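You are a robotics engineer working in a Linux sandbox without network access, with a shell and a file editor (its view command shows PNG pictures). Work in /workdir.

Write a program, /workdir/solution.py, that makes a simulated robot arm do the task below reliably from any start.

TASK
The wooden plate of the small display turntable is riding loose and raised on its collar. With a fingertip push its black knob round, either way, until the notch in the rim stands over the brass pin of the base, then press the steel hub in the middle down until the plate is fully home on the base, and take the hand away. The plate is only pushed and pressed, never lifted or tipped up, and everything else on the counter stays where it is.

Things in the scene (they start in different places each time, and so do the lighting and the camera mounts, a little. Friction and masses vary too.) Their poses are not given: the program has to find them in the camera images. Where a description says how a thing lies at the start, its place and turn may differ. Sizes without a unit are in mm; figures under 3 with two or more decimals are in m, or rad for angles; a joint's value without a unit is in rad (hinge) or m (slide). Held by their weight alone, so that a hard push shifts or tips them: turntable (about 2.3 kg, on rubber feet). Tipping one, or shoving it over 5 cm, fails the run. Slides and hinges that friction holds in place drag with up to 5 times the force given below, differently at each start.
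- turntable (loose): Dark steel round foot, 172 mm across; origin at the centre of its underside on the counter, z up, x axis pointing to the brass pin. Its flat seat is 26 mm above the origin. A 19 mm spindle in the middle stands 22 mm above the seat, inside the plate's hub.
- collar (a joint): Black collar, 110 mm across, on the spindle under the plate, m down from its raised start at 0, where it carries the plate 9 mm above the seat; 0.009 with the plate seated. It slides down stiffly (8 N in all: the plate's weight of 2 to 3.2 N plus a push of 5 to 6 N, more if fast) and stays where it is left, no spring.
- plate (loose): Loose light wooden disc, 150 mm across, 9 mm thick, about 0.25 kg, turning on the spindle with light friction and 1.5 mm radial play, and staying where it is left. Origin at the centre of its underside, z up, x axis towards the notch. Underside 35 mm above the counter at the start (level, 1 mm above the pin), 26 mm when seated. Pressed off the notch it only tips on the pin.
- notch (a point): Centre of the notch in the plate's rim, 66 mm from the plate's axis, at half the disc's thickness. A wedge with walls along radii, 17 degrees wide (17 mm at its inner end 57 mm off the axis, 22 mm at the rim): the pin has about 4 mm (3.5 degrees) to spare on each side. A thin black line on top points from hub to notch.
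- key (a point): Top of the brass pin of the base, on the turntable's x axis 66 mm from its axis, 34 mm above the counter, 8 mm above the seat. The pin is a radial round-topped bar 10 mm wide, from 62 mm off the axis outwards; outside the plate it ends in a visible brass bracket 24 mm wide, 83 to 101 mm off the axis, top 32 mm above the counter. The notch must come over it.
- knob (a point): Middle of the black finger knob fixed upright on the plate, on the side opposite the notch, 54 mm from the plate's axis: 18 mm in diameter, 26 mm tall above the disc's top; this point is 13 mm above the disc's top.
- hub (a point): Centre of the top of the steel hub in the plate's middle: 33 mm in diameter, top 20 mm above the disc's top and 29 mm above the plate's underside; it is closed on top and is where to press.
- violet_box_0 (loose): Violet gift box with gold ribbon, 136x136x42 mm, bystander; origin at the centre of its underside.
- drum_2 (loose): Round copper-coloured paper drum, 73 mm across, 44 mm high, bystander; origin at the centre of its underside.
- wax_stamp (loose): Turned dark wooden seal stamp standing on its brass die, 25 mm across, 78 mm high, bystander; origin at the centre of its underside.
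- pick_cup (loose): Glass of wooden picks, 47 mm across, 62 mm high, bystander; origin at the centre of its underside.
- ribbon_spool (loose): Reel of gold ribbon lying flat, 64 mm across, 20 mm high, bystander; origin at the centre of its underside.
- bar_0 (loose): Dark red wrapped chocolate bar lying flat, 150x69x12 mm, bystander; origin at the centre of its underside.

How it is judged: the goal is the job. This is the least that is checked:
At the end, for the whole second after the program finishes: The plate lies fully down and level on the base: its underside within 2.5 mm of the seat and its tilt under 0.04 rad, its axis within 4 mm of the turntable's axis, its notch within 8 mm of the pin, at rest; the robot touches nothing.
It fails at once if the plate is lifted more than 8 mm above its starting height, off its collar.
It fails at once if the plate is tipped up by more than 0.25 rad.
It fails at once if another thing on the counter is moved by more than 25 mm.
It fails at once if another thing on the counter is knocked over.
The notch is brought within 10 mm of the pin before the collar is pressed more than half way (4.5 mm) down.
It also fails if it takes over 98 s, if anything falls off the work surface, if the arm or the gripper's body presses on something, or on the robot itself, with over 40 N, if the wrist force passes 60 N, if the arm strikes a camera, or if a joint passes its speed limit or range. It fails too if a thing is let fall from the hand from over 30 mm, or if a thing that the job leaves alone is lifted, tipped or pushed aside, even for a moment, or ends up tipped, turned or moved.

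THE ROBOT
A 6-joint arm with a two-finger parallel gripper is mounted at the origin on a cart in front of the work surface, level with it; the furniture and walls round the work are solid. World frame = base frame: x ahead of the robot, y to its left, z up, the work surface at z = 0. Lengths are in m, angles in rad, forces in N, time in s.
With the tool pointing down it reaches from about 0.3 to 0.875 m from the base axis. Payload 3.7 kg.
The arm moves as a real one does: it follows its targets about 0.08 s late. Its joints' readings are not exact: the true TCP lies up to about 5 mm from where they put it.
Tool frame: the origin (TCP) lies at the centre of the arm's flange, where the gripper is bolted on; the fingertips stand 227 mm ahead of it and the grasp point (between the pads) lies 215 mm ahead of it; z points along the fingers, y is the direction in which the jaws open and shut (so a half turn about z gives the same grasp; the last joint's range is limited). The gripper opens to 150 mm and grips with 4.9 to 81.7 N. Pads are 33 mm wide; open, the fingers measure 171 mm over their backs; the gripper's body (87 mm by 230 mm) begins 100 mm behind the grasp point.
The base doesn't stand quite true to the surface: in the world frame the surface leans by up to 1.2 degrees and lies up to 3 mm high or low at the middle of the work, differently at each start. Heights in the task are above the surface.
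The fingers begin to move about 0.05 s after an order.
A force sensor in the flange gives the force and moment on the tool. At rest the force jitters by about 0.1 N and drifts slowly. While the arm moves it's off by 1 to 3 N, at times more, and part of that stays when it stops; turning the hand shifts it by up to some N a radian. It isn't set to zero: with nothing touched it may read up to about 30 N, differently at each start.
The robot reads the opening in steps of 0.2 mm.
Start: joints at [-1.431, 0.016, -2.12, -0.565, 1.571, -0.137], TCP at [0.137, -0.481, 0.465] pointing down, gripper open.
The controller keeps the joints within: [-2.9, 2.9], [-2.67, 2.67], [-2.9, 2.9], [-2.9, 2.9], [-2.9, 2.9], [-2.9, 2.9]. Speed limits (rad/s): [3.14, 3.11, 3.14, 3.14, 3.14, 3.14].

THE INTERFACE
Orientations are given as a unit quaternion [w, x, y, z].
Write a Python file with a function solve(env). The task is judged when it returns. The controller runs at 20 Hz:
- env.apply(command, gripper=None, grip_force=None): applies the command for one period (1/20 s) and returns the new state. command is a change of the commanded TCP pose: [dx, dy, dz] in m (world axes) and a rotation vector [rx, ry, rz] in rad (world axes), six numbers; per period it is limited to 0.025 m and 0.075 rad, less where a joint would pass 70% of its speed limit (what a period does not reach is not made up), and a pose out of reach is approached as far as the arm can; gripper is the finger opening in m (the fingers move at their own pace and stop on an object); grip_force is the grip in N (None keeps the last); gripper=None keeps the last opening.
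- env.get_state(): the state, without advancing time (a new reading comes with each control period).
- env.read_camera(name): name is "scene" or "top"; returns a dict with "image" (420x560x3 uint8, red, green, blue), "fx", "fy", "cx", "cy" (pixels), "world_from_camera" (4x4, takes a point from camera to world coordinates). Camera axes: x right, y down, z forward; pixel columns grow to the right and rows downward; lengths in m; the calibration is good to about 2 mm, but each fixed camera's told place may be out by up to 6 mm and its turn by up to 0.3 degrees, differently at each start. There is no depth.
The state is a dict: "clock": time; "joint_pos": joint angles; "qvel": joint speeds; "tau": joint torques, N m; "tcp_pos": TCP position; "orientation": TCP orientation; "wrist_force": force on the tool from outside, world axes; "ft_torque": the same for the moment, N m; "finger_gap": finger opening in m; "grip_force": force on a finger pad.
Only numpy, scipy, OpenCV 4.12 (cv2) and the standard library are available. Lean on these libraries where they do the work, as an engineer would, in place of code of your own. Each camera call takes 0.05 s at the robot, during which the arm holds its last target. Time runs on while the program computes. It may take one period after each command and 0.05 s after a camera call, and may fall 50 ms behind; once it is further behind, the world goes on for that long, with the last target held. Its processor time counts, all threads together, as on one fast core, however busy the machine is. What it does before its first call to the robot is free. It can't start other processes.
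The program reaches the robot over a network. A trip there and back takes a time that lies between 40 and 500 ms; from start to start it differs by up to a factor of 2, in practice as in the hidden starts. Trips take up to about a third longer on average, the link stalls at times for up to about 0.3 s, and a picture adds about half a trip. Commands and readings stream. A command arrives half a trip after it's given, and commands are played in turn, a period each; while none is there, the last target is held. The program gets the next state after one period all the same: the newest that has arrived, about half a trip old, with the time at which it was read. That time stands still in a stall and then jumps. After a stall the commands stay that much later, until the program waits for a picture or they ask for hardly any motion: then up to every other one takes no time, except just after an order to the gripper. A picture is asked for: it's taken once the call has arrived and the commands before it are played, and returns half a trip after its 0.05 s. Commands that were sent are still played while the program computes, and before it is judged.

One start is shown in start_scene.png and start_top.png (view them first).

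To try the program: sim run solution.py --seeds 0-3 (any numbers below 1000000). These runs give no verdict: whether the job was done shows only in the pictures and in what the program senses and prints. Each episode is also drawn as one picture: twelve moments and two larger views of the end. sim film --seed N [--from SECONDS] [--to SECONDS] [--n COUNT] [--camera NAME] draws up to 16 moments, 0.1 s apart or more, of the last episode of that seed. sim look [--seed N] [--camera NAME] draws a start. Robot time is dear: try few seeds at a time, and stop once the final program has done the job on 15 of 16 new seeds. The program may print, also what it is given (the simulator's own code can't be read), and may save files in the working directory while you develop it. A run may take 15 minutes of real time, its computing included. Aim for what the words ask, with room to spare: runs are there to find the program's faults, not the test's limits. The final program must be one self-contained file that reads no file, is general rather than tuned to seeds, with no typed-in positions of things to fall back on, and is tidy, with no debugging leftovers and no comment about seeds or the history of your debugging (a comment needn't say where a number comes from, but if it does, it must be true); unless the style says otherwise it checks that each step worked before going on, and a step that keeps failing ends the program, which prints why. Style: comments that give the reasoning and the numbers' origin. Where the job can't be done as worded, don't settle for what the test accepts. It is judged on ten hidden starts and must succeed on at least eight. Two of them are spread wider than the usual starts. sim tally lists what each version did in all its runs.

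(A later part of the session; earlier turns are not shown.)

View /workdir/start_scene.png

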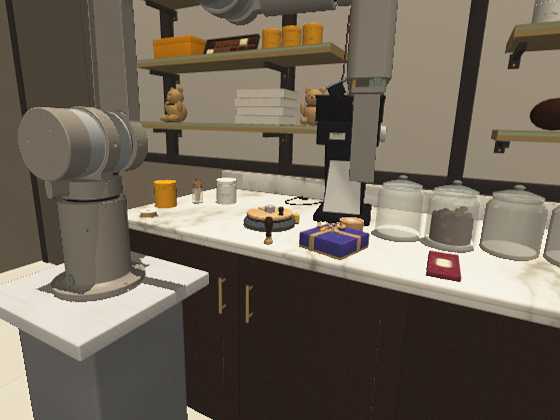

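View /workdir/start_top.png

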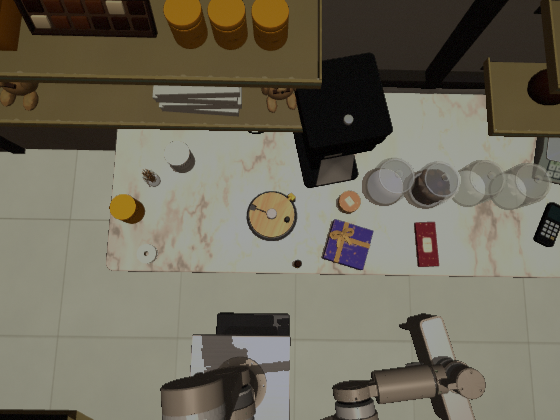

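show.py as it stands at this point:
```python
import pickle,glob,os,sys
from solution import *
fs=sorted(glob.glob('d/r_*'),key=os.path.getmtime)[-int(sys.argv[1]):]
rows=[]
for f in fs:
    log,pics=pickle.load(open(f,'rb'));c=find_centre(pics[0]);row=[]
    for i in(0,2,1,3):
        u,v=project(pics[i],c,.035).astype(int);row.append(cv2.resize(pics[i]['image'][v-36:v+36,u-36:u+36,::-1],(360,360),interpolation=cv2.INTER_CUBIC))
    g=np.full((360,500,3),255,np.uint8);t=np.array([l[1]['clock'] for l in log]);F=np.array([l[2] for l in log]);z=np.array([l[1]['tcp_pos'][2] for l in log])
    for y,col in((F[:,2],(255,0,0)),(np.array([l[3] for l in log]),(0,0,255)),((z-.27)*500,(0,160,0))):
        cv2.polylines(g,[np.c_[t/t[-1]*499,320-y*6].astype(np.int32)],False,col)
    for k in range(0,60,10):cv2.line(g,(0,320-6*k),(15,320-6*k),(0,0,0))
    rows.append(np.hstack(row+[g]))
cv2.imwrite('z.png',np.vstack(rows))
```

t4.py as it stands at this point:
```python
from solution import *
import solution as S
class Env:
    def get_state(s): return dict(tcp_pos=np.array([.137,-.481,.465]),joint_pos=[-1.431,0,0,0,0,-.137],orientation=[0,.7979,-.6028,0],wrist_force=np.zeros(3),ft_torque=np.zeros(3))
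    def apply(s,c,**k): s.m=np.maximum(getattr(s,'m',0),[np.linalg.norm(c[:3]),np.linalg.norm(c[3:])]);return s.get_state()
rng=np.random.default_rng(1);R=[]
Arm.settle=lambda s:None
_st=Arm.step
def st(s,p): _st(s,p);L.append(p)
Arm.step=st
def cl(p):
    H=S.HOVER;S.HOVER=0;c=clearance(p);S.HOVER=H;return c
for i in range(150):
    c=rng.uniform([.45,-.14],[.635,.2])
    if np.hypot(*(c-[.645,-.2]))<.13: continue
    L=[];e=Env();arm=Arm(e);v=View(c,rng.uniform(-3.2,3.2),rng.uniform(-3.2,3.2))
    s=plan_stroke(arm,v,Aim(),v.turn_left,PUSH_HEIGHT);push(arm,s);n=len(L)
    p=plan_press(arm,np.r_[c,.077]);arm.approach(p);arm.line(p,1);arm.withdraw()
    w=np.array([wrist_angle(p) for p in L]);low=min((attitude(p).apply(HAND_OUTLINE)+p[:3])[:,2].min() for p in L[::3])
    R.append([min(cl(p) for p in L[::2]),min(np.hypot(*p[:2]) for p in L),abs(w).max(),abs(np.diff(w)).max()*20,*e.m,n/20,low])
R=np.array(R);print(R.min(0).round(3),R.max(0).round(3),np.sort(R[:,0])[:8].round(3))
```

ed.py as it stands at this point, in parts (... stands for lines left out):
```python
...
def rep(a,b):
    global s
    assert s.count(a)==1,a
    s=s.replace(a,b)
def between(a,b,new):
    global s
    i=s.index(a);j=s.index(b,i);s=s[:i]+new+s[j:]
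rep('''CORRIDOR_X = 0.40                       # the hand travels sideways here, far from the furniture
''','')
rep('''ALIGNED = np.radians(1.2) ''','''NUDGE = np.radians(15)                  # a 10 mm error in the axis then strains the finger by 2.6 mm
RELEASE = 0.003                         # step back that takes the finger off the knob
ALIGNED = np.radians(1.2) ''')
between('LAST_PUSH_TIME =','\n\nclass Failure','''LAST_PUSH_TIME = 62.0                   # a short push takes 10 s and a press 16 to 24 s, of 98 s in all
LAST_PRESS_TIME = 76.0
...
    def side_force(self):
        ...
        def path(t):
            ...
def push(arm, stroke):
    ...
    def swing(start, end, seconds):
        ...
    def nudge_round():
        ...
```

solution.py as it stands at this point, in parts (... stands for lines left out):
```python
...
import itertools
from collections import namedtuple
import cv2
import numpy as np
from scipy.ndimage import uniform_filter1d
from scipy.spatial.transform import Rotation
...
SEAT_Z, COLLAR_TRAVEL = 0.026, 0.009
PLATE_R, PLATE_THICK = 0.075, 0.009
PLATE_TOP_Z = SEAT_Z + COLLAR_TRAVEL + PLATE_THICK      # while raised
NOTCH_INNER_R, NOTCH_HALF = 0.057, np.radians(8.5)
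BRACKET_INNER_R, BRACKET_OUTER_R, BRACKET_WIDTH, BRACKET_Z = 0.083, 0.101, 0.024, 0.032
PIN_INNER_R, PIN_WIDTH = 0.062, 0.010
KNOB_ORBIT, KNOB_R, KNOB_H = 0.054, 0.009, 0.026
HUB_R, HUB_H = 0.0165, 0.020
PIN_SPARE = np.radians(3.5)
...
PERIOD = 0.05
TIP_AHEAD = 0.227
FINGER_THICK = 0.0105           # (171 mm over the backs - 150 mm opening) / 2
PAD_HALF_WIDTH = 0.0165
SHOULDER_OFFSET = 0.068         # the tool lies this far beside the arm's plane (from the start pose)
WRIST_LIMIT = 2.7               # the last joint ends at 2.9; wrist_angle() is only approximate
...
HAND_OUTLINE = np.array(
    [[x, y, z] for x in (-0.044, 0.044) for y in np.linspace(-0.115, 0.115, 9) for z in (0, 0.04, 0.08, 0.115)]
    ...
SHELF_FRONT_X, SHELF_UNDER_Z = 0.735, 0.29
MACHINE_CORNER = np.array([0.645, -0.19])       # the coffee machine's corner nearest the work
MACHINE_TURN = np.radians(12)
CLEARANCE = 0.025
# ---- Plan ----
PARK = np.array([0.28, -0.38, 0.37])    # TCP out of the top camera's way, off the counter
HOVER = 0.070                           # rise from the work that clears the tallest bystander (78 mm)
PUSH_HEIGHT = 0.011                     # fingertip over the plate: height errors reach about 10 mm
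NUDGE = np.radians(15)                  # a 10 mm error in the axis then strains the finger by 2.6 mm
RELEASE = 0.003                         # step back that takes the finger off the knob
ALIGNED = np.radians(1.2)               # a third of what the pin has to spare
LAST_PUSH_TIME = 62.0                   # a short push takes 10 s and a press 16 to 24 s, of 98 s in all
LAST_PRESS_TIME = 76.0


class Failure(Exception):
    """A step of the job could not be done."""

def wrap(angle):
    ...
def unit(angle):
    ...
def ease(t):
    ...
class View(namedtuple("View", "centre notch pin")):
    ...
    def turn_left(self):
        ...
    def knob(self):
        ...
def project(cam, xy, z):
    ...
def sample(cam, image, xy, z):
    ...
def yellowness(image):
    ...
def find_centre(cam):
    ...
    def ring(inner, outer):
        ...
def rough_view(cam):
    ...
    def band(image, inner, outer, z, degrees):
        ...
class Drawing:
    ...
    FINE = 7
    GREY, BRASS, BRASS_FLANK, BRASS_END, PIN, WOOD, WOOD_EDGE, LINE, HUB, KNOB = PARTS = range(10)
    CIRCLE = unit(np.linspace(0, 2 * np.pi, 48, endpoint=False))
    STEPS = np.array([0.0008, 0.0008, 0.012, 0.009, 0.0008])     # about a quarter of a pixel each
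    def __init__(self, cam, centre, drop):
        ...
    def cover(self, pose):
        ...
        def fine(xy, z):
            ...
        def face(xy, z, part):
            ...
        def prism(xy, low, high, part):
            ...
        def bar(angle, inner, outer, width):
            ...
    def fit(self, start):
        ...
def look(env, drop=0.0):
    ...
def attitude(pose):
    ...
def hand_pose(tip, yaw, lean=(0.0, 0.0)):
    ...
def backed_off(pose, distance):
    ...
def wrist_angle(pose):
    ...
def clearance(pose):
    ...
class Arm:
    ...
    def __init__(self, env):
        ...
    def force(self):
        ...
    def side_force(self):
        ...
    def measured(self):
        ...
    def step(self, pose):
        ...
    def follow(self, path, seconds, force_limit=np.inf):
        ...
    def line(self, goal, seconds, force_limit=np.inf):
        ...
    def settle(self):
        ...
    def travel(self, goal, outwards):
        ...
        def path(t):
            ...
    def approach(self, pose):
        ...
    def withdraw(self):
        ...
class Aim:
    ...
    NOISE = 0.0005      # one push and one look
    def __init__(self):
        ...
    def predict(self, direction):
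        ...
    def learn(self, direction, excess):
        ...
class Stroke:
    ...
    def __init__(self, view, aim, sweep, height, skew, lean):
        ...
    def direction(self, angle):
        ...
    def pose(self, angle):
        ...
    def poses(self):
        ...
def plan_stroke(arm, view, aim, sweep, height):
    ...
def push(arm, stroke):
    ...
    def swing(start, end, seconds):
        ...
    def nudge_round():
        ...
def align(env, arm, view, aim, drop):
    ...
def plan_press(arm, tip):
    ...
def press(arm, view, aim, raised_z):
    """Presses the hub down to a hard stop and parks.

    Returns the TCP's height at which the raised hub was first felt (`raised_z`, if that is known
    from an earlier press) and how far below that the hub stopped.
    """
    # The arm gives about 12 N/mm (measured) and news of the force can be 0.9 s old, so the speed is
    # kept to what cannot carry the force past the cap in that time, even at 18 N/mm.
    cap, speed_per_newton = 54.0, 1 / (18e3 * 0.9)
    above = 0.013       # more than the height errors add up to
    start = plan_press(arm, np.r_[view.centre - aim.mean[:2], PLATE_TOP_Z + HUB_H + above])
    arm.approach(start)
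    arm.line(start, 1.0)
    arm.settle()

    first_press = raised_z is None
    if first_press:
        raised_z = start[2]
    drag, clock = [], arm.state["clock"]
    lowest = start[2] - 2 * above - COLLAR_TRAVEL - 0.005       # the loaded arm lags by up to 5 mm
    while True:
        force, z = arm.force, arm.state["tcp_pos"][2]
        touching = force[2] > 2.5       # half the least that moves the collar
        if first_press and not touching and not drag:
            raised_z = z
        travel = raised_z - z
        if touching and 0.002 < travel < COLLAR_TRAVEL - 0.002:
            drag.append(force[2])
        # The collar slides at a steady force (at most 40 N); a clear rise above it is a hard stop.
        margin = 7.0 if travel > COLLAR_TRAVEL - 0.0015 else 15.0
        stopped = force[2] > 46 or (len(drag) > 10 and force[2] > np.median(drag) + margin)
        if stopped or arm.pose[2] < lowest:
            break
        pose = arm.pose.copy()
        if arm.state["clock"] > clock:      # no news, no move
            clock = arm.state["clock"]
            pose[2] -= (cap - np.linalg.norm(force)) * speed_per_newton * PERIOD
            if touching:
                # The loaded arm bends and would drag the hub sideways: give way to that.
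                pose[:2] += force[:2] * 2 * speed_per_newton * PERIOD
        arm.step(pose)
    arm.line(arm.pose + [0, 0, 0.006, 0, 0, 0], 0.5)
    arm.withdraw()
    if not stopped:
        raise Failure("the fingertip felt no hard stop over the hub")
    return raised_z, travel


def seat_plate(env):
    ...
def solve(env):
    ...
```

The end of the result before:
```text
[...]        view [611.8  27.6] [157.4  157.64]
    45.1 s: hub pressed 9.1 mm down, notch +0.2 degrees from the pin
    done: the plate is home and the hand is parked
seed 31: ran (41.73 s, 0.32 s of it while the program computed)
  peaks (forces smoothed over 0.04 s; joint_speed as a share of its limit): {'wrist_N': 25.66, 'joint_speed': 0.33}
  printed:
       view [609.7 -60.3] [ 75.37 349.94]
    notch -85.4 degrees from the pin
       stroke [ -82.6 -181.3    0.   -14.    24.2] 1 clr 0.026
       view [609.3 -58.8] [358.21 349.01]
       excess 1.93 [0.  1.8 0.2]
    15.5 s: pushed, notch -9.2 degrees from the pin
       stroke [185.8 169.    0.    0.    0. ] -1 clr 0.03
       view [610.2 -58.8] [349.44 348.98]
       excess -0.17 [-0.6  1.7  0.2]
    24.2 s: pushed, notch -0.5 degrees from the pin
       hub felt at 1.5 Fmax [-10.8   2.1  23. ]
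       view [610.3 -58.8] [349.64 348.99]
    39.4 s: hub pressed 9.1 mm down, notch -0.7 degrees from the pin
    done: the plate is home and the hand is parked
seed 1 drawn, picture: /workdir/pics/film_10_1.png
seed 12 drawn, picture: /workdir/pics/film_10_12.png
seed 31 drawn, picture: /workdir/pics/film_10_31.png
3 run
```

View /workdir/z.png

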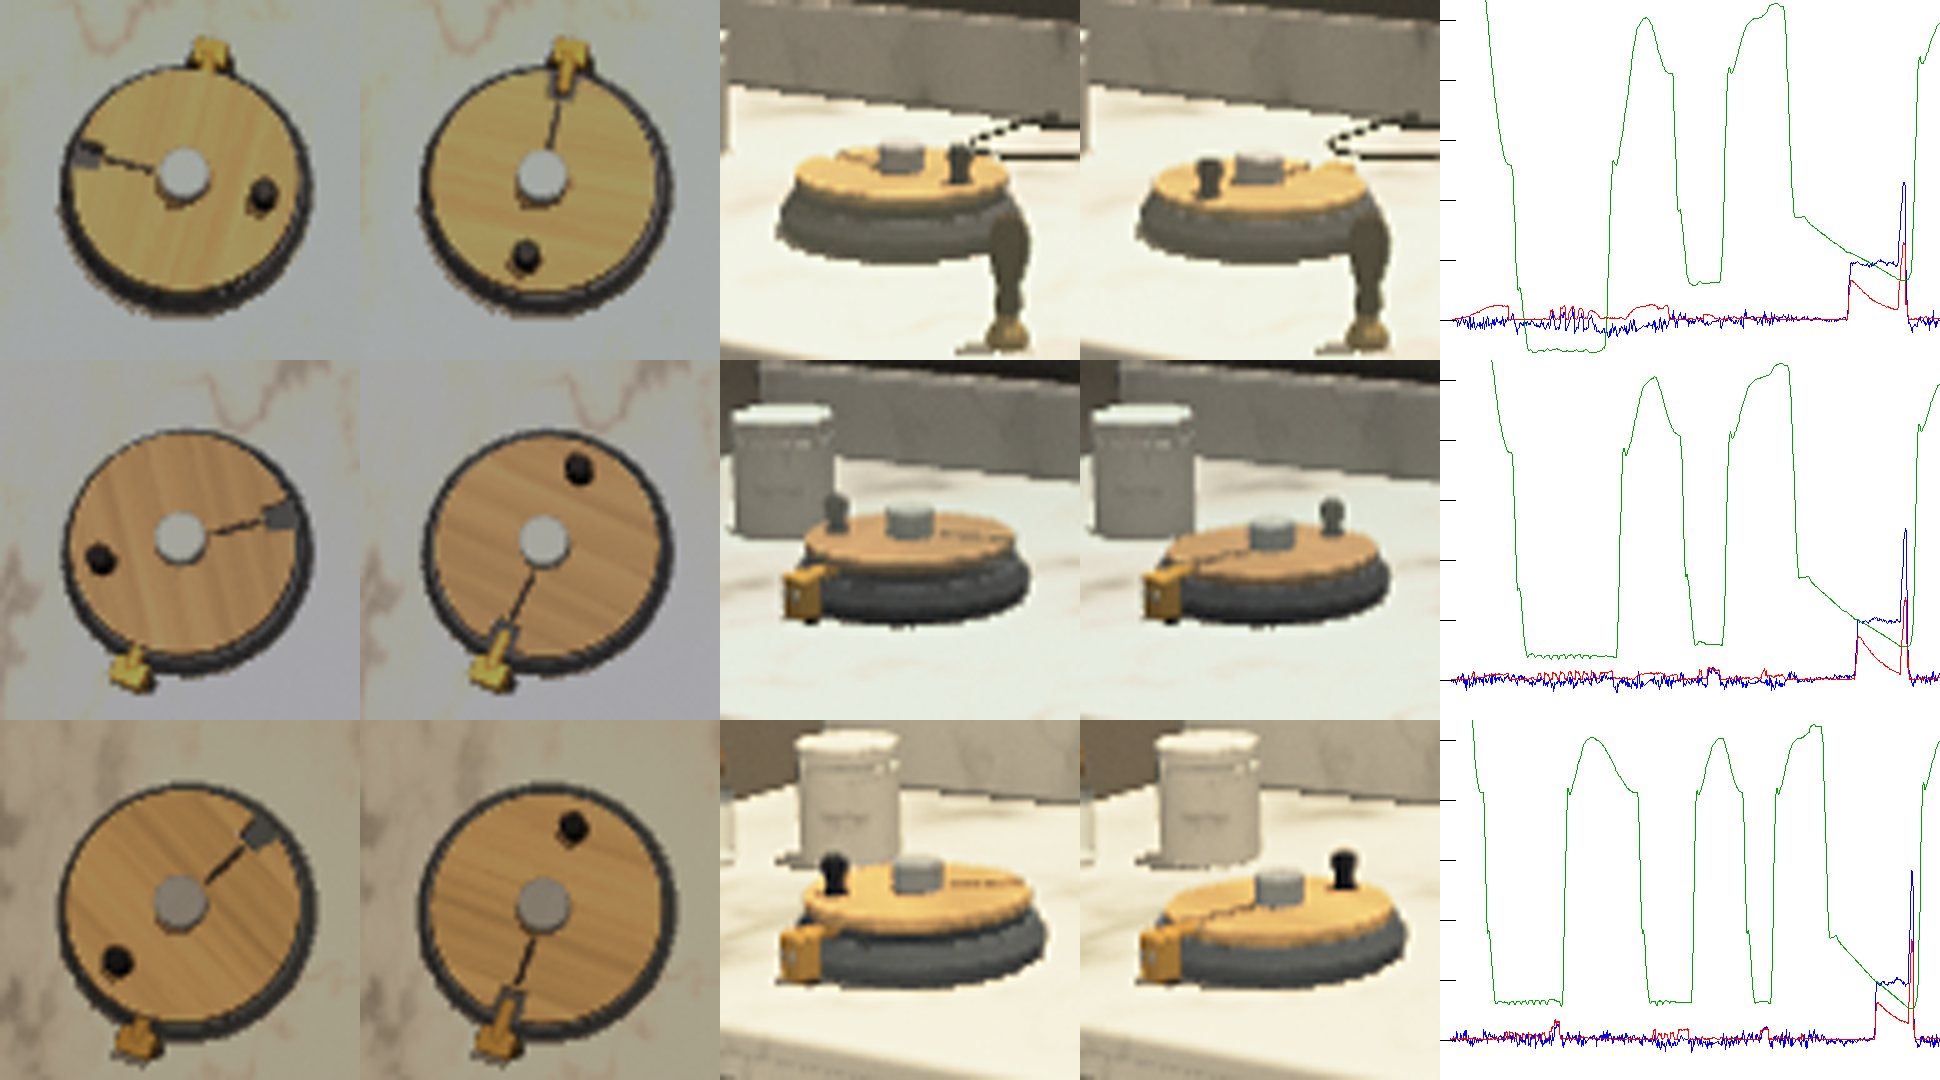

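```bash
cd /workdir; cat > t5.py <<'E'
from solution import *
import itertools
class Env:
    def __init__(s,k,drag,lag,dz):
        s.k,s.drag,s.n=k,drag,int(lag/.05);s.cmd=np.array([.55,0,.37]);s.t=0;s.col=0;s.hub=.227+.064+dz;s.h=[];s.peak=0;s.x0=None;s.st=s.mk(s.cmd,np.zeros(3))
    def mk(s,p,F): return dict(clock=s.t,tcp_pos=p.copy(),joint_pos=[0]*6,orientation=[0,1,0,0],wrist_force=F+np.random.randn(3)*.3,ft_torque=np.zeros(3))
    def get_state(s): return s.st
    def apply(s,c,**k):
        s.cmd=s.cmd+c[:3];s.t+=.05
        s.col=min(.009,max(s.col,s.hub-s.cmd[2]-s.drag/s.k));fz=max(0,(s.hub-s.col-s.cmd[2])*s.k)
        if fz==0:s.x0=s.cmd[0]
        F=np.array([-.6*fz-2500*(s.cmd[0]-s.x0),0,fz]);s.peak=max(s.peak,np.linalg.norm(F))
        s.h.append(s.mk(s.cmd+[0,0,fz/s.k],F));return s.h[max(0,len(s.h)-1-s.n)]
def settle(s):
    for i in range(20):s.step(s.pose)
    s.unloaded=s.state
Arm.settle=settle;Arm.travel=lambda s,g,outwards:s.line(np.r_[.55,0,g[2],0,0,0],2)
for k,drag,lag in itertools.product((10e3,15e3),(5,20,30,38),(.2,.8)):
    e=Env(k,drag,lag,-.006);a=Arm(e);r=press(a,View(np.array([.55,0]),0,0),Aim(),None)
    print(k,drag,lag,'travel %.1f true %.1f peak %.0f t %.0f'%(r[1]*1e3,e.col*1e3,e.peak,e.t))
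E
python3 t5.py
```

```text
10000.0 5 0.2 travel 9.0 true 9.0 peak 20 t 18
10000.0 5 0.8 travel 9.0 true 9.0 peak 41 t 18
10000.0 20 0.2 travel 9.0 true 9.0 peak 32 t 20
10000.0 20 0.8 travel 9.0 true 9.0 peak 45 t 20
10000.0 30 0.2 travel 9.0 true 9.0 peak 40 t 22
10000.0 30 0.8 travel 9.0 true 9.0 peak 50 t 22
10000.0 38 0.2 travel 9.0 true 9.0 peak 46 t 26
10000.0 38 0.8 travel 9.0 true 9.0 peak 53 t 26
15000.0 5 0.2 travel 9.0 true 9.0 peak 25 t 18
15000.0 5 0.8 travel 9.0 true 9.0 peak 56 t 18
15000.0 20 0.2 travel 9.0 true 9.0 peak 35 t 19
15000.0 20 0.8 travel 9.0 true 9.0 peak 56 t 20
15000.0 30 0.2 travel 9.0 true 9.0 peak 42 t 22
15000.0 30 0.8 travel 9.0 true 9.0 peak 56 t 22
15000.0 38 0.2 travel 9.0 true 9.0 peak 47 t 25
15000.0 38 0.8 travel 9.0 true 9.0 peak 57 t 25
```

```bash
cd /workdir; cat > ed3.py <<'E'
exec(open('ed.py').read().split("rep('''CORRIDOR")[0])
rep('''            pose[2] -= (cap - np.linalg.norm(force)) * speed_per_newton * PERIOD
''','''            speed = (cap - np.linalg.norm(force)) * speed_per_newton
            if drag and travel > COLLAR_TRAVEL - 0.003:
                speed = min(speed, 0.0013)      # meet the seat gently
            pose[2] -= speed * PERIOD
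''')
rep("a press 16 to 24 s","a press about 18 s")
open('solution.py','w').write(s)
E
python3 ed3.py; python3 t5.py | awk '{printf "%s/%s ",$9,$11}'; echo
cat solution.py wrap_tail.py > dev.py; sim run dev.py --seeds 24,25,34,38 | grep -v view; python3 show.py 4
```

View /workdir/z.png

```text
17/19 26/19 31/21 39/21 40/23 49/23 47/27 52/26 18/19 31/19 32/20 46/20 43/22 54/22 47/25 57/25 
seed 24: ran (40.58 s, 0.32 s of it while the program computed)
  peaks (forces smoothed over 0.04 s; joint_speed as a share of its limit): {'wrist_N': 21.74, 'joint_speed': 0.35}
  printed:
    notch -59.0 degrees from the pin
       stroke [ -96.4 -168.7    0.     0.     0. ] 0 clr 0.059
       excess 6.64 [-1.2  5.9  0.5]
    11.7 s: pushed, notch -4.5 degrees from the pin
       stroke [-166.1 -178.6    0.     0.     0. ] 1 clr 0.162
       excess -0.49 [-2.9  5.5  0.5]
    22.1 s: pushed, notch -0.3 degrees from the pin
       hub felt at 0.0 Fmax [-7.   1.4 20. ]
    38.5 s: hub pressed 9.1 mm down, notch -0.2 degrees from the pin
    done: the plate is home and the hand is parked
seed 25: ran (40.88 s, 0.33 s of it while the program computed)
  peaks (forces smoothed over 0.04 s; joint_speed as a share of its limit): {'wrist_N': 22.09, 'joint_speed': 0.35}
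  printed:
    notch +96.1 degrees from the pin
       stroke [ 15.  124.4   0.  -18.2  10.5] 0 clr 0.027
       excess 6.18 [-4.6 -3.2  0.5]
    14.5 s: pushed, notch +5.1 degrees from the pin
       stroke [121.3 134.3   0.    0.    0. ] 0 clr 0.093
       excess 0.41 [-3.9 -4.4  0.5]
    22.3 s: pushed, notch -0.4 degrees from the pin
       hub felt at -0.3 Fmax [-7.4  3.5 20.8]
    38.0 s: hub pressed 9.1 mm down, notch -0.1 degrees from the pin
    done: the plate is home and the hand is parked
seed 34: ran (48.42 s, 0.33 s of it while the program computed)
  peaks (forces smoothed over 0.04 s; joint_speed as a share of its limit): {'wrist_N': 23.42, 'joint_speed': 0.3}
  printed:
    notch +63.4 degrees from the pin
       stroke [148.2 224.9   0.    0.    0. ] -1 clr 0.188
       excess 5.27 [ 3.4 -3.4  0.4]
    15.8 s: pushed, notch +6.0 degrees from the pin
       stroke [-139.  -125.2    0.     0.     0. ] 1 clr 0.181
       excess -1.21 [ 0.2 -6.2  0.4]
    26.2 s: pushed, notch +1.1 degrees from the pin
       hub felt at -2.3 Fmax [-8.4 -2.8 22.3]
    45.6 s: hub pressed 9.1 mm down, notch +1.3 degrees from the pin
    done: the plate is home and the hand is parked
seed 38: ran (49.42 s, 0.31 s of it while the program computed)
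  peaks (forces smoothed over 0.04 s; joint_speed as a share of its limit): {'wrist_N': 20.7, 'joint_speed': 0.28}
  printed:
    notch -178.8 degrees from the pin
       stroke [  68.6 -123.5    0.     0.     0. ] 0 clr 0.035
       excess -4.59 [ 3.5 -2.3 -0.4]
    18.8 s: pushed, notch -15.1 degrees from the pin
       stroke [-109.7 -132.8    0.     0.     0. ] 0 clr 0.082
       excess 0.52 [ 4.4 -0.7 -0.4]
    28.4 s: pushed, notch -0.0 degrees from the pin
       hub felt at -4.4 Fmax [-7.4 -1.1 19.3]
    47.3 s: hub pressed 9.2 mm down, notch +0.1 degrees from the pin
    done: the plate is home and the hand is parked
seed 24 drawn, picture: /workdir/pics/film_14_24.png
seed 25 drawn, picture: /workdir/pics/film_14_25.png
seed 34 drawn, picture: /workdir/pics/film_14_34.png
seed 38 drawn, picture: /workdir/pics/film_14_38.png
4 run
```

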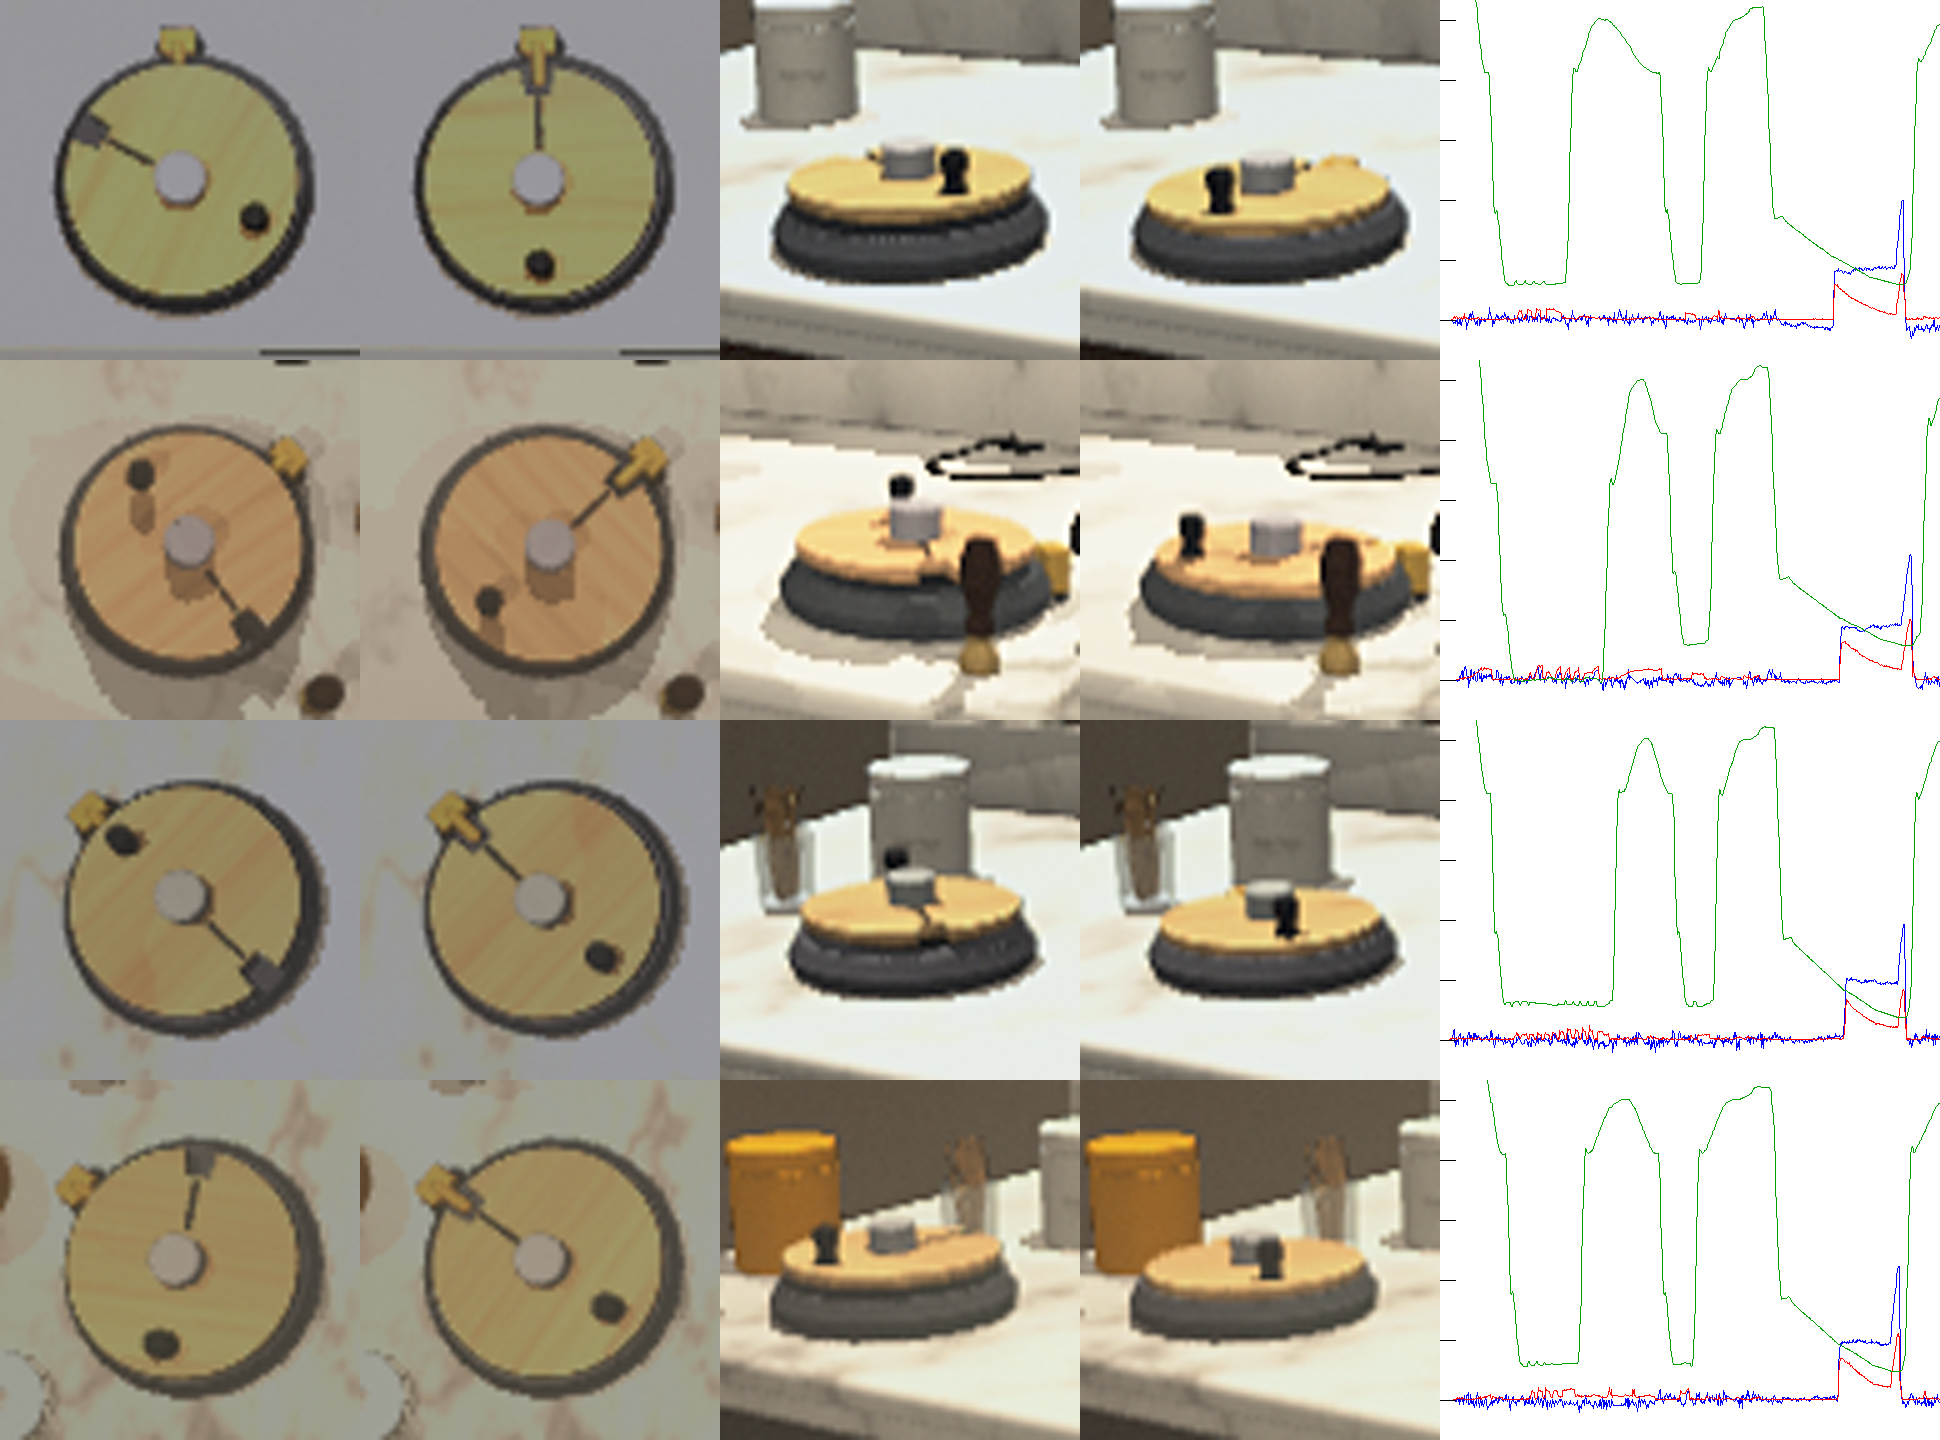

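```bash
cd /workdir; cat > ed4.py <<'E'
exec(open('ed.py').read().split("rep('''CORRIDOR")[0])
rep('''        force, z = arm.force, arm.state["tcp_pos"][2]
''','''        force, z = arm.force - drift, arm.state["tcp_pos"][2]
''')
rep('''        if first_press and not touching and not drag:
            raised_z = z
''','''        if not touching and not drag:
            drift += force * PERIOD     # follows the sensor within a second; contact builds up far faster
            if first_press:
                raised_z = z
''')
rep('''    drag, clock = [], arm.state["clock"]''','''    drag, drift, clock = [], np.zeros(3), arm.state["clock"]''')
open('solution.py','w').write(s)
E
python3 ed4.py; python3 t5.py | awk '{printf "%s/%s/%s ",$5,$9,$11}'; sed -n '225,$p' solution.py; python3 -m pyflakes solution.py; awk 'length>120' solution.py
```

```text
9.0/16/19 9.0/25/19 9.0/31/21 9.0/39/21 9.0/40/23 9.0/49/23 9.0/47/27 9.0/52/26 9.0/18/19 9.0/31/19 9.0/33/20 9.0/46/20 9.0/42/22 9.0/55/22 9.0/47/26 9.0/57/25             change = np.linalg.lstsq(slopes * root_weight[:, None], error * root_weight, rcond=None)[0]
            pose += self.STEPS * np.clip(change, -4, 4)
        matches = (np.sqrt(np.mean(error[near] ** 2)) < 0.35 * wood and shades[self.BRASS] > 0.4 * wood
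                   and max(shades[self.KNOB], shades[self.HUB]) < 0.5 * wood)
        return View(pose[:2], pose[2], pose[3]) if matches else None


def look(env, drop=0.0):
    """The turntable as the top camera sees it, its plate being `drop` below the raised start."""
    for _ in range(3):
        cam = env.read_camera("top")
        start = rough_view(cam)
        view = Drawing(cam, start.centre, drop).fit(start)
        if view is not None:
            return view
    raise Failure("the turntable was not recognised in the top picture")


# ======================================== Moving ========================================
# A hand pose is (TCP x, y, z, yaw, lean x, lean y). Yaw is not wrapped, so that it tells where the
# last joint stands; lean is the way the hand's top leans, as long as the angle in rad.

def attitude(pose):
    yaw, lean_x, lean_y = pose[3:]
    return Rotation.from_rotvec([-lean_y, lean_x, 0]) * Rotation.from_euler("xz", [np.pi, yaw])


def hand_pose(tip, yaw, lean=(0.0, 0.0)):
    return backed_off(np.r_[tip, yaw, lean], TIP_AHEAD)


def backed_off(pose, distance):
    """The pose drawn back along the fingers."""
    return np.r_[pose[:3] - attitude(pose).apply([0, 0, distance]), pose[3:]]


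def wrist_angle(pose):
    """The last joint's angle: with the tool down, yaw is the first joint's angle minus the last's."""
    x, y = pose[:2]
    return np.arctan2(y, x) - np.arcsin(SHOULDER_OFFSET / np.hypot(x, y)) - pose[3]


def clearance(pose):
    """Least distance between the hand and the furniture, at this pose and hovering above it."""
    outline = attitude(pose).apply(HAND_OUTLINE)
    points = np.vstack([outline + pose[:3], outline + backed_off(pose, HOVER)[:3]])
    shelf = np.maximum(SHELF_FRONT_X - points[:, 0], SHELF_UNDER_Z - points[:, 2])
    machine_faces = unit(MACHINE_TURN + np.array([np.pi, np.pi / 2]))       # front and left
    machine = ((points[:, :2] - MACHINE_CORNER) @ machine_faces.T).max(axis=1)
    return min(shelf.min(), machine.min())


class Arm:
    """Streams poses to the controller, which takes only changes, and keeps the newest state."""

    def __init__(self, env):
        self.env = env
        self.state = env.get_state()
        self.pose = np.r_[self.state["tcp_pos"], self.state["joint_pos"][0] - self.state["joint_pos"][5], 0, 0]
        self.position, self.rotation = self.measured()
        self.unloaded = self.state
        self.state = env.apply(np.zeros(6), gripper=0.0, grip_force=40.0)

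    @property
    def force(self):
        """Force on the hand since it last settled in the air."""
        return np.subtract(self.state["wrist_force"], self.unloaded["wrist_force"])

    @property
    def side_force(self):
        """Sideways force on the fingertip, from the moment: the force itself drifts as the hand turns."""
        return np.linalg.norm(np.subtract(self.state["ft_torque"], self.unloaded["ft_torque"])[:2]) / TIP_AHEAD

    def measured(self):
        return np.array(self.state["tcp_pos"]), Rotation.from_quat(self.state["orientation"], scalar_first=True)

    def step(self, pose):
        rotation = attitude(pose)
        self.state = self.env.apply(np.r_[pose[:3] - self.position, (rotation * self.rotation.inv()).as_rotvec()])
        self.pose, self.position, self.rotation = pose.copy(), pose[:3].copy(), rotation

    def follow(self, path, seconds, force_limit=np.inf):
        """Follows path(t) for t from 0 to 1. Stops and returns False if the force passes the limit."""
        for t in np.linspace(0, 1, int(np.ceil(seconds / PERIOD)) + 1)[1:]:
            self.step(path(t))
            if max(self.force[2], self.side_force) > force_limit:
                return False
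        return True

    def line(self, goal, seconds, force_limit=np.inf):
        start = self.pose
        return self.follow(lambda t: start + (goal - start) * ease(t), seconds, force_limit)

    def settle(self):
        """Waits until the readings show the arm at its target, and zeroes the force there."""
        for _ in range(3):
            for _ in range(int(2.0 / PERIOD)):      # twice the slowest trip with a stall
                self.step(self.pose)
                position, rotation = self.measured()
                if (np.linalg.norm(position - self.position) < 0.0015
                        and (rotation * self.rotation.inv()).magnitude() < 0.005
                        and np.abs(self.state["qvel"]).max() < 0.015):
                    self.unloaded = self.state
                    return
            # The controller drops what a period cannot reach: count anew from where the arm is.
            self.position, self.rotation = position, rotation
        raise Failure("the arm does not reach its target")

    def travel(self, goal, outwards):
        """Between the parking place and a pose over the work, on an arc round the base.

        Outwards, the hand first turns and swings round and reaches out last, so that it comes at the
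        furniture head on and already in its planned attitude. The way back is the reverse.
        """
        park, work = (self.pose, goal) if outwards else (goal, self.pose)
        radii = [np.hypot(*pose[:2]) for pose in (park, work)]
        bearings = [np.arctan2(pose[1], pose[0]) for pose in (park, work)]

        def path(t):
            t = t if outwards else 1 - t
            xy = np.interp(ease(2 * t - 1), [0, 1], radii) * unit(np.interp(ease(1.25 * t), [0, 1], bearings))
            return np.r_[xy, park[2] + (work[2] - park[2]) * ease(t),
                         park[3:] + (work[3:] - park[3:]) * ease(1.25 * t)]

        # Timed to stay under the controller's 0.5 m/s, 1.5 rad/s and 2.2 rad/s in a joint.
        poses = np.array([path(t) for t in np.linspace(0, 1, 21)])
        rates = np.diff(poses, axis=0) * 20
        wrist_rates = np.diff([wrist_angle(p) for p in poses]) * 20
        self.follow(path, max(np.linalg.norm(rates[:, :3], axis=1).max() / 0.42,
                              np.linalg.norm(rates[:, 3:], axis=1).max() / 1.35,
                              np.abs(wrist_rates).max() / 1.8))

    def approach(self, pose):
        self.travel(backed_off(pose, HOVER), outwards=True)
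        self.settle()

    def withdraw(self):
        """Draws the fingers straight back from the work and parks, keeping the yaw if the wrist can."""
        self.line(backed_off(self.pose, HOVER), 0.7)
        park = np.r_[PARK, self.pose[3], 0, 0]
        wrist = wrist_angle(park)
        park[3] += wrist - np.clip(wrist, -WRIST_LIMIT, WRIST_LIMIT)
        self.travel(park, outwards=False)


# ======================================== Turning ========================================

class Aim:
    """Kalman filter for how much further than planned a push carries the knob.

    Its state is the fingertip's offset in x and y from where the camera would put it (camera and
    arm errors together, about 5 mm each way) and a part that is the same for any push (the plate's
    play and the finger's shape, about 1.5 mm).
    """
    NOISE = 0.0005      # one push and one look

    def __init__(self):
        self.mean = np.zeros(3)
        self.cov = np.diag([0.005, 0.005, 0.0015]) ** 2

    def predict(self, direction):
        """Expected excess of a push in this direction, and its standard deviation."""
        h = np.r_[direction, 1]
        return h @ self.mean, np.sqrt(h @ self.cov @ h + self.NOISE ** 2)

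    def learn(self, direction, excess):
        """Takes in by how much the knob passed the place that predict() had been allowed for."""
        h = np.r_[direction, 1]
        gain = self.cov @ h / self.predict(direction)[1] ** 2
        self.mean += gain * excess
        self.cov -= np.outer(gain, h @ self.cov)


class Stroke:
    """One push along the knob's circle with the flat back of a closed finger.

    Angles are those of the knob about the plate's axis. The finger's back faces along the circle,
    but for `skew`; that and `lean` serve to keep the hand's body off the furniture.
    """

    def __init__(self, view, aim, sweep, height, skew, lean):
        self.sense = np.sign(sweep)
        self.centre = view.centre - aim.mean[:2]
        self.slack = aim.mean[2]
        self.lean, self.skew, self.half_turns = lean, skew, 0
        # A leaning fingertip dips a corner; half of that is made up, sharing the loss of room
        # between the plate below and the top of the knob.
        self.z = PLATE_TOP_Z + height + PAD_HALF_WIDTH * np.sin(np.linalg.norm(lean)) / 2
        knob = wrap(view.notch + np.pi)
        gap = 0.005 + 3 * aim.predict(self.direction(knob))[1]      # come down well behind the knob
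        self.first, self.last = knob - self.sense * gap / KNOB_ORBIT, knob + sweep
        self.knob_goal = view.centre + KNOB_ORBIT * unit(self.last)

    def direction(self, angle):
        return self.sense * unit(angle + np.pi / 2)

    def pose(self, angle):
        facing = self.direction(angle + self.skew)
        # Leaning over the knob, the finger meets its top edge first.
        overhang = max(0.0, facing @ self.lean) * (PLATE_TOP_Z + KNOB_H - self.z)
        tip = (self.centre + KNOB_ORBIT * unit(angle) - self.slack * self.direction(angle)
               - (KNOB_R + FINGER_THICK + overhang) * facing)
        return hand_pose(np.r_[tip, self.z], angle + self.skew + np.pi * self.half_turns, self.lean)

    def poses(self):
        count = 2 + int(abs(self.last - self.first) / 0.25)
        return [self.pose(angle) for angle in np.linspace(self.first, self.last, count)]


def plan_stroke(arm, view, aim, sweep, height):
    """The plainest stroke that clears the furniture; only a part of the sweep if need be."""
    leans = [np.zeros(2)] + [np.radians(size) * unit(np.radians(way))       # away from the furniture
                             for size in (7, 14, 21, 28) for way in (180, 150, 120)]
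    # Skew presses the plate against its spindle and lean uses up room in height: little of each is best.
    styles = sorted(itertools.product(np.radians([0, -10, 10, -20, 20]), leans),
                    key=lambda style: np.hypot(style[0], np.linalg.norm(style[1])))
    for needed, part, (skew, lean) in itertools.product((CLEARANCE, CLEARANCE / 3), (sweep, sweep / 2), styles):
        if any(clearance(p) < needed for p in Stroke(view, aim, part, height, skew, lean).poses()):
            continue
        # The hand pushes as well turned by half turns; take the nearest that the last joint allows.
        for share in (1, 0.7, 0.5):
            stroke = Stroke(view, aim, part * share, height, skew, lean)
            poses = stroke.poses()
            wrist = np.array([wrist_angle(p) for p in poses])
            allowed = [n for n in range(-2, 3) if np.abs(wrist - np.pi * n).max() < WRIST_LIMIT]
            if allowed:
                stroke.half_turns = min(allowed, key=lambda n: abs(poses[0][3] + np.pi * n - arm.pose[3]))
                return stroke
    raise Failure("no way to push the knob keeps the hand off the furniture")


def push(arm, stroke):
    """Makes the stroke and parks. Returns the force that stopped it early, or None.

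    The finger grips the knob by friction, so in one long sweep any error in the plate's axis would
    add up to a hard radial load. It pushes in short nudges instead and lets go after each.
    """
    blocked = 8.0       # N; the plate takes about 1.5 N, and moving puts the sensor off by up to 3 N

    def swing(start, end, seconds):
        return arm.follow(lambda t: stroke.pose(start + (end - start) * ease(t)), seconds, blocked)

    def nudge_round():
        angle = stroke.first
        stops = np.linspace(stroke.first, stroke.last, 1 + int(np.ceil(abs(stroke.last - angle) / NUDGE)))
        for stop in stops[1:-1]:
            released = stop - stroke.sense * RELEASE / KNOB_ORBIT
            if not (swing(angle, stop, 0.5) and swing(stop, released, 0.2)):
                return False
            angle = released
        # The last nudge is slow, so that the plate does not coast on, and the arm gets time to catch up.
        return swing(angle, stroke.last, 1.0) and swing(stroke.last, stroke.last, 0.4)

    start = stroke.pose(stroke.first)
    arm.approach(start)
    # Down quickly to above the knob's top, then more slowly.
    done = arm.line(backed_off(start, 0.025), 0.5) and arm.line(start, 0.9, blocked) and nudge_round()
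    obstacle = None if done else arm.force
    # Part from the knob first, so that rising does not lift it.
    back = -1.5 * RELEASE * stroke.direction(arm.pose[3] - stroke.skew - np.pi * stroke.half_turns)
    arm.line(arm.pose + np.r_[back, np.zeros(4)], 0.3)
    arm.withdraw()
    return obstacle


def align(env, arm, view, aim, drop):
    """Pushes and looks until the notch is over the pin; returns the last view."""
    height = PUSH_HEIGHT - drop
    while abs(view.turn_left) > ALIGNED:
        if arm.state["clock"] > LAST_PUSH_TIME:
            if abs(view.turn_left) < 2 * ALIGNED:       # the notch still clears the pin
                break
            raise Failure(f"the notch is still {np.degrees(view.turn_left):.1f} degrees off and time is up")
        # Stop short by what the aim is unsure of: coming back from the other side takes longer.
        sense = np.sign(view.turn_left)
        doubt = aim.predict(sense * unit(view.pin - np.pi / 2))[1] / KNOB_ORBIT
        short = np.clip(2 * doubt - 2 * ALIGNED, 0, abs(view.turn_left) / 2)
        stroke = plan_stroke(arm, view, aim, view.turn_left - sense * short, height)
        obstacle = push(arm, stroke)
        before, view = view, look(env, drop)
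        excess = (view.knob - stroke.knob_goal) @ stroke.direction(stroke.last)
        moved = abs(wrap(view.notch - before.notch)) > ALIGNED / 2
        if obstacle is not None:
            if obstacle[2] > 5:
                height += 0.004     # pushed up: the fingertip was on the plate
        elif np.linalg.norm(view.knob - stroke.knob_goal) > 0.02:
            height -= 0.004     # more than any aiming error: the finger passed over the knob
        else:
            # A knob that was not reached shows only that the push fell short by at least this much.
            # An offset acts through the finger's back, so it counts in the way that faces.
            facing = stroke.direction(stroke.last + stroke.skew) / np.cos(stroke.skew)
            aim.learn(facing, excess if moved else min(excess, 0) - aim.NOISE)
        print(f"{arm.state['clock']:.1f} s: pushed{'' if obstacle is None else ' (blocked)'}, "
              f"notch {np.degrees(view.turn_left):+.1f} degrees from the pin")
        if abs(height - PUSH_HEIGHT + drop) > 0.009:
            raise Failure("the fingertip keeps missing the knob or catching on something")
    return view


# ======================================== Pressing ========================================

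def plan_press(arm, tip):
    """An upright hand over the hub, turned no more than it takes to clear the furniture."""
    poses = [hand_pose(tip, arm.pose[3] + np.radians(turn)) for turn in sorted(range(-180, 181, 10), key=abs)]
    poses = [p for p in poses if abs(wrist_angle(p)) < WRIST_LIMIT]
    best = max(poses, key=lambda p: min(clearance(p), CLEARANCE))
    if clearance(best) < CLEARANCE / 3:
        raise Failure("no way to press the hub keeps the hand off the furniture")
    return best


def press(arm, view, aim, raised_z):
    """Presses the hub down to a hard stop and parks.

    Returns the TCP's height at which the raised hub was first felt (`raised_z`, if that is known
    from an earlier press) and how far below that the hub stopped.
    """
    # The arm gives about 12 N/mm (measured) and news of the force can be 0.9 s old, so the speed is
    # kept to what cannot carry the force past the cap in that time, even at 18 N/mm.
    cap, speed_per_newton = 54.0, 1 / (18e3 * 0.9)
    above = 0.013       # more than the height errors add up to
    start = plan_press(arm, np.r_[view.centre - aim.mean[:2], PLATE_TOP_Z + HUB_H + above])
    arm.approach(start)
    arm.line(start, 1.0)
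    arm.settle()

    first_press = raised_z is None
    if first_press:
        raised_z = start[2]
    drag, drift, clock = [], np.zeros(3), arm.state["clock"]
    lowest = start[2] - 2 * above - COLLAR_TRAVEL - 0.005       # the loaded arm lags by up to 5 mm
    while True:
        force, z = arm.force - drift, arm.state["tcp_pos"][2]
        touching = force[2] > 2.5       # half the least that moves the collar
        if not touching and not drag:
            drift += force * PERIOD     # follows the sensor within a second; contact builds up far faster
            if first_press:
                raised_z = z
        travel = raised_z - z
        if touching and 0.002 < travel < COLLAR_TRAVEL - 0.002:
            drag.append(force[2])
        # The collar slides at a steady force (at most 40 N); a clear rise above it is a hard stop.
        margin = 7.0 if travel > COLLAR_TRAVEL - 0.0015 else 15.0
        stopped = force[2] > 46 or (len(drag) > 10 and force[2] > np.median(drag) + margin)
        if stopped or arm.pose[2] < lowest:
            break
        pose = arm.pose.copy()
        if arm.state["clock"] > clock:      # no news, no move
            clock = arm.state["clock"]
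            speed = (cap - np.linalg.norm(force)) * speed_per_newton
            if drag and travel > COLLAR_TRAVEL - 0.003:
                speed = min(speed, 0.0013)      # meet the seat gently
            pose[2] -= speed * PERIOD
            if touching:
                # The loaded arm bends and would drag the hub sideways: give way to that.
                pose[:2] += force[:2] * 2 * speed_per_newton * PERIOD
        arm.step(pose)
    arm.line(arm.pose + [0, 0, 0.006, 0, 0, 0], 0.5)
    arm.withdraw()
    if not stopped:
        raise Failure("the fingertip felt no hard stop over the hub")
    return raised_z, travel


def seat_plate(env):
    arm, aim = Arm(env), Aim()
    view = look(env)
    print(f"notch {np.degrees(view.turn_left):+.1f} degrees from the pin")
    raised_z, drop = None, 0.0
    for _ in range(2):
        view = align(env, arm, view, aim, drop)
        if arm.state["clock"] > LAST_PRESS_TIME:
            break
        raised_z, drop = press(arm, view, aim, raised_z)
        view = look(env, drop)
        print(f"{arm.state['clock']:.1f} s: hub pressed {drop * 1000:.1f} mm down, "
              f"notch {np.degrees(view.turn_left):+.1f} degrees from the pin")
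        # A plate that is caught on the pin stops after about 5 of the 9 mm.
        if abs(drop - COLLAR_TRAVEL) < 0.0015 and abs(view.turn_left) < PIN_SPARE + ALIGNED:
            return
    raise Failure("the plate is not home on the base")


def solve(env):
    try:
        seat_plate(env)
        print("done: the plate is home and the hand is parked")
    except Failure as failure:
        print(f"stopped: {failure}")
```

```bash
cd /workdir; cat > ed5.py <<'E'
exec(open('ed.py').read().split("rep('''CORRIDOR")[0])
rep("grip_force=40.0","grip_force=25.0")
between('    def predict(self','        self.mean += gain','''    def doubt(self, direction):
        """Standard deviation of where a push in this direction leaves the knob."""
        h = np.r_[direction, 1]
        return np.sqrt(h @ self.cov @ h + self.NOISE ** 2)

    def learn(self, direction, excess):
        """Takes in by how much the knob passed its goal in a push that allowed for the present mean."""
        h = np.r_[direction, 1]
        gain = self.cov @ h / self.doubt(direction) ** 2
''')
rep("aim.predict(self.direction(knob))[1]","aim.doubt(self.direction(knob))")
rep("aim.predict(sense * unit(view.pin - np.pi / 2))[1]","aim.doubt(sense * unit(view.pin - np.pi / 2))")
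rep('''            # A knob that was not reached shows only that the push fell short by at least this much.
            # An offset acts through the finger's back, so it counts in the way that faces.
            facing = stroke.direction(stroke.last + stroke.skew) / np.cos(stroke.skew)
''','''            # An offset acts through the finger's back, so it counts in the way that faces.
            facing = stroke.direction(stroke.last + stroke.skew) / np.cos(stroke.skew)
            # A knob that was not reached shows only that the push fell short by at least this much.
''')
rep('''so the speed is
    # kept to what cannot carry the force past the cap in that time, even at 18 N/mm.''','''so the speed is
    # kept to what would bring the push only up to the cap in that time, even at 18 N/mm. The cap
    # leaves room for a sideways force under the wrist's 60 N.''')
rep("lean is the way the hand's top leans, as long as the angle in rad.","lean points the way the hand's top leans, and its length is the angle in rad.")
open('solution.py','w').write(s)
E
python3 ed5.py; python3 t4.py | head -1
for s in $(seq 52 151); do sim look --seed $s --camera top >/dev/null; done
cat > t6.py <<'E'
import pickle,glob
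from solution import *
ref=pickle.load(open('d/p_3424779.pkl','rb'))['top'];g=lambda i:cv2.cvtColor(i,cv2.COLOR_RGB2GRAY)
tpl=g(ref['image'])[150:190,296:372];C=[]
for f in sorted(glob.glob('pics/look_*.png')):
    im=cv2.imread(f)[:,:,::-1].copy()
    r=cv2.matchTemplate(g(im)[110:230,260:410],tpl,cv2.TM_CCOEFF_NORMED);_,mx,_,l=cv2.minMaxLoc(r)
    cam=dict(ref,image=im);cam['cx']+=l[0]+260-296;cam['cy']+=l[1]+110-150
    r=rough_view(cam);v=Drawing(cam,r.centre,0).fit(r)
    if v is None: print(f,'FAIL',r);continue
    C.append([*v.centre,abs(np.degrees(v.pin-r.pin)),abs(np.degrees(v.notch-r.notch)),abs(np.degrees(v.turn_left))])
    if v.centre[0]>.635:print(f,v.centre)
print(len(C),np.min(C,0).round(3),np.max(C,0).round(3))
E
python3 t6.py
```

```text
[0.014 0.398 0.725 0.876 0.021 0.031 8.    0.1  ] [ 0.085  0.472  2.7    1.807  0.021  0.068 19.55   0.167] [0.014 0.018 0.018 0.019 0.02  0.02  0.021 0.022]
148 [ 4.6500e-01 -1.5900e-01  1.7000e-02  1.0000e-02  3.5587e+01] [  0.632   0.22    2.987   2.593 178.813]
```

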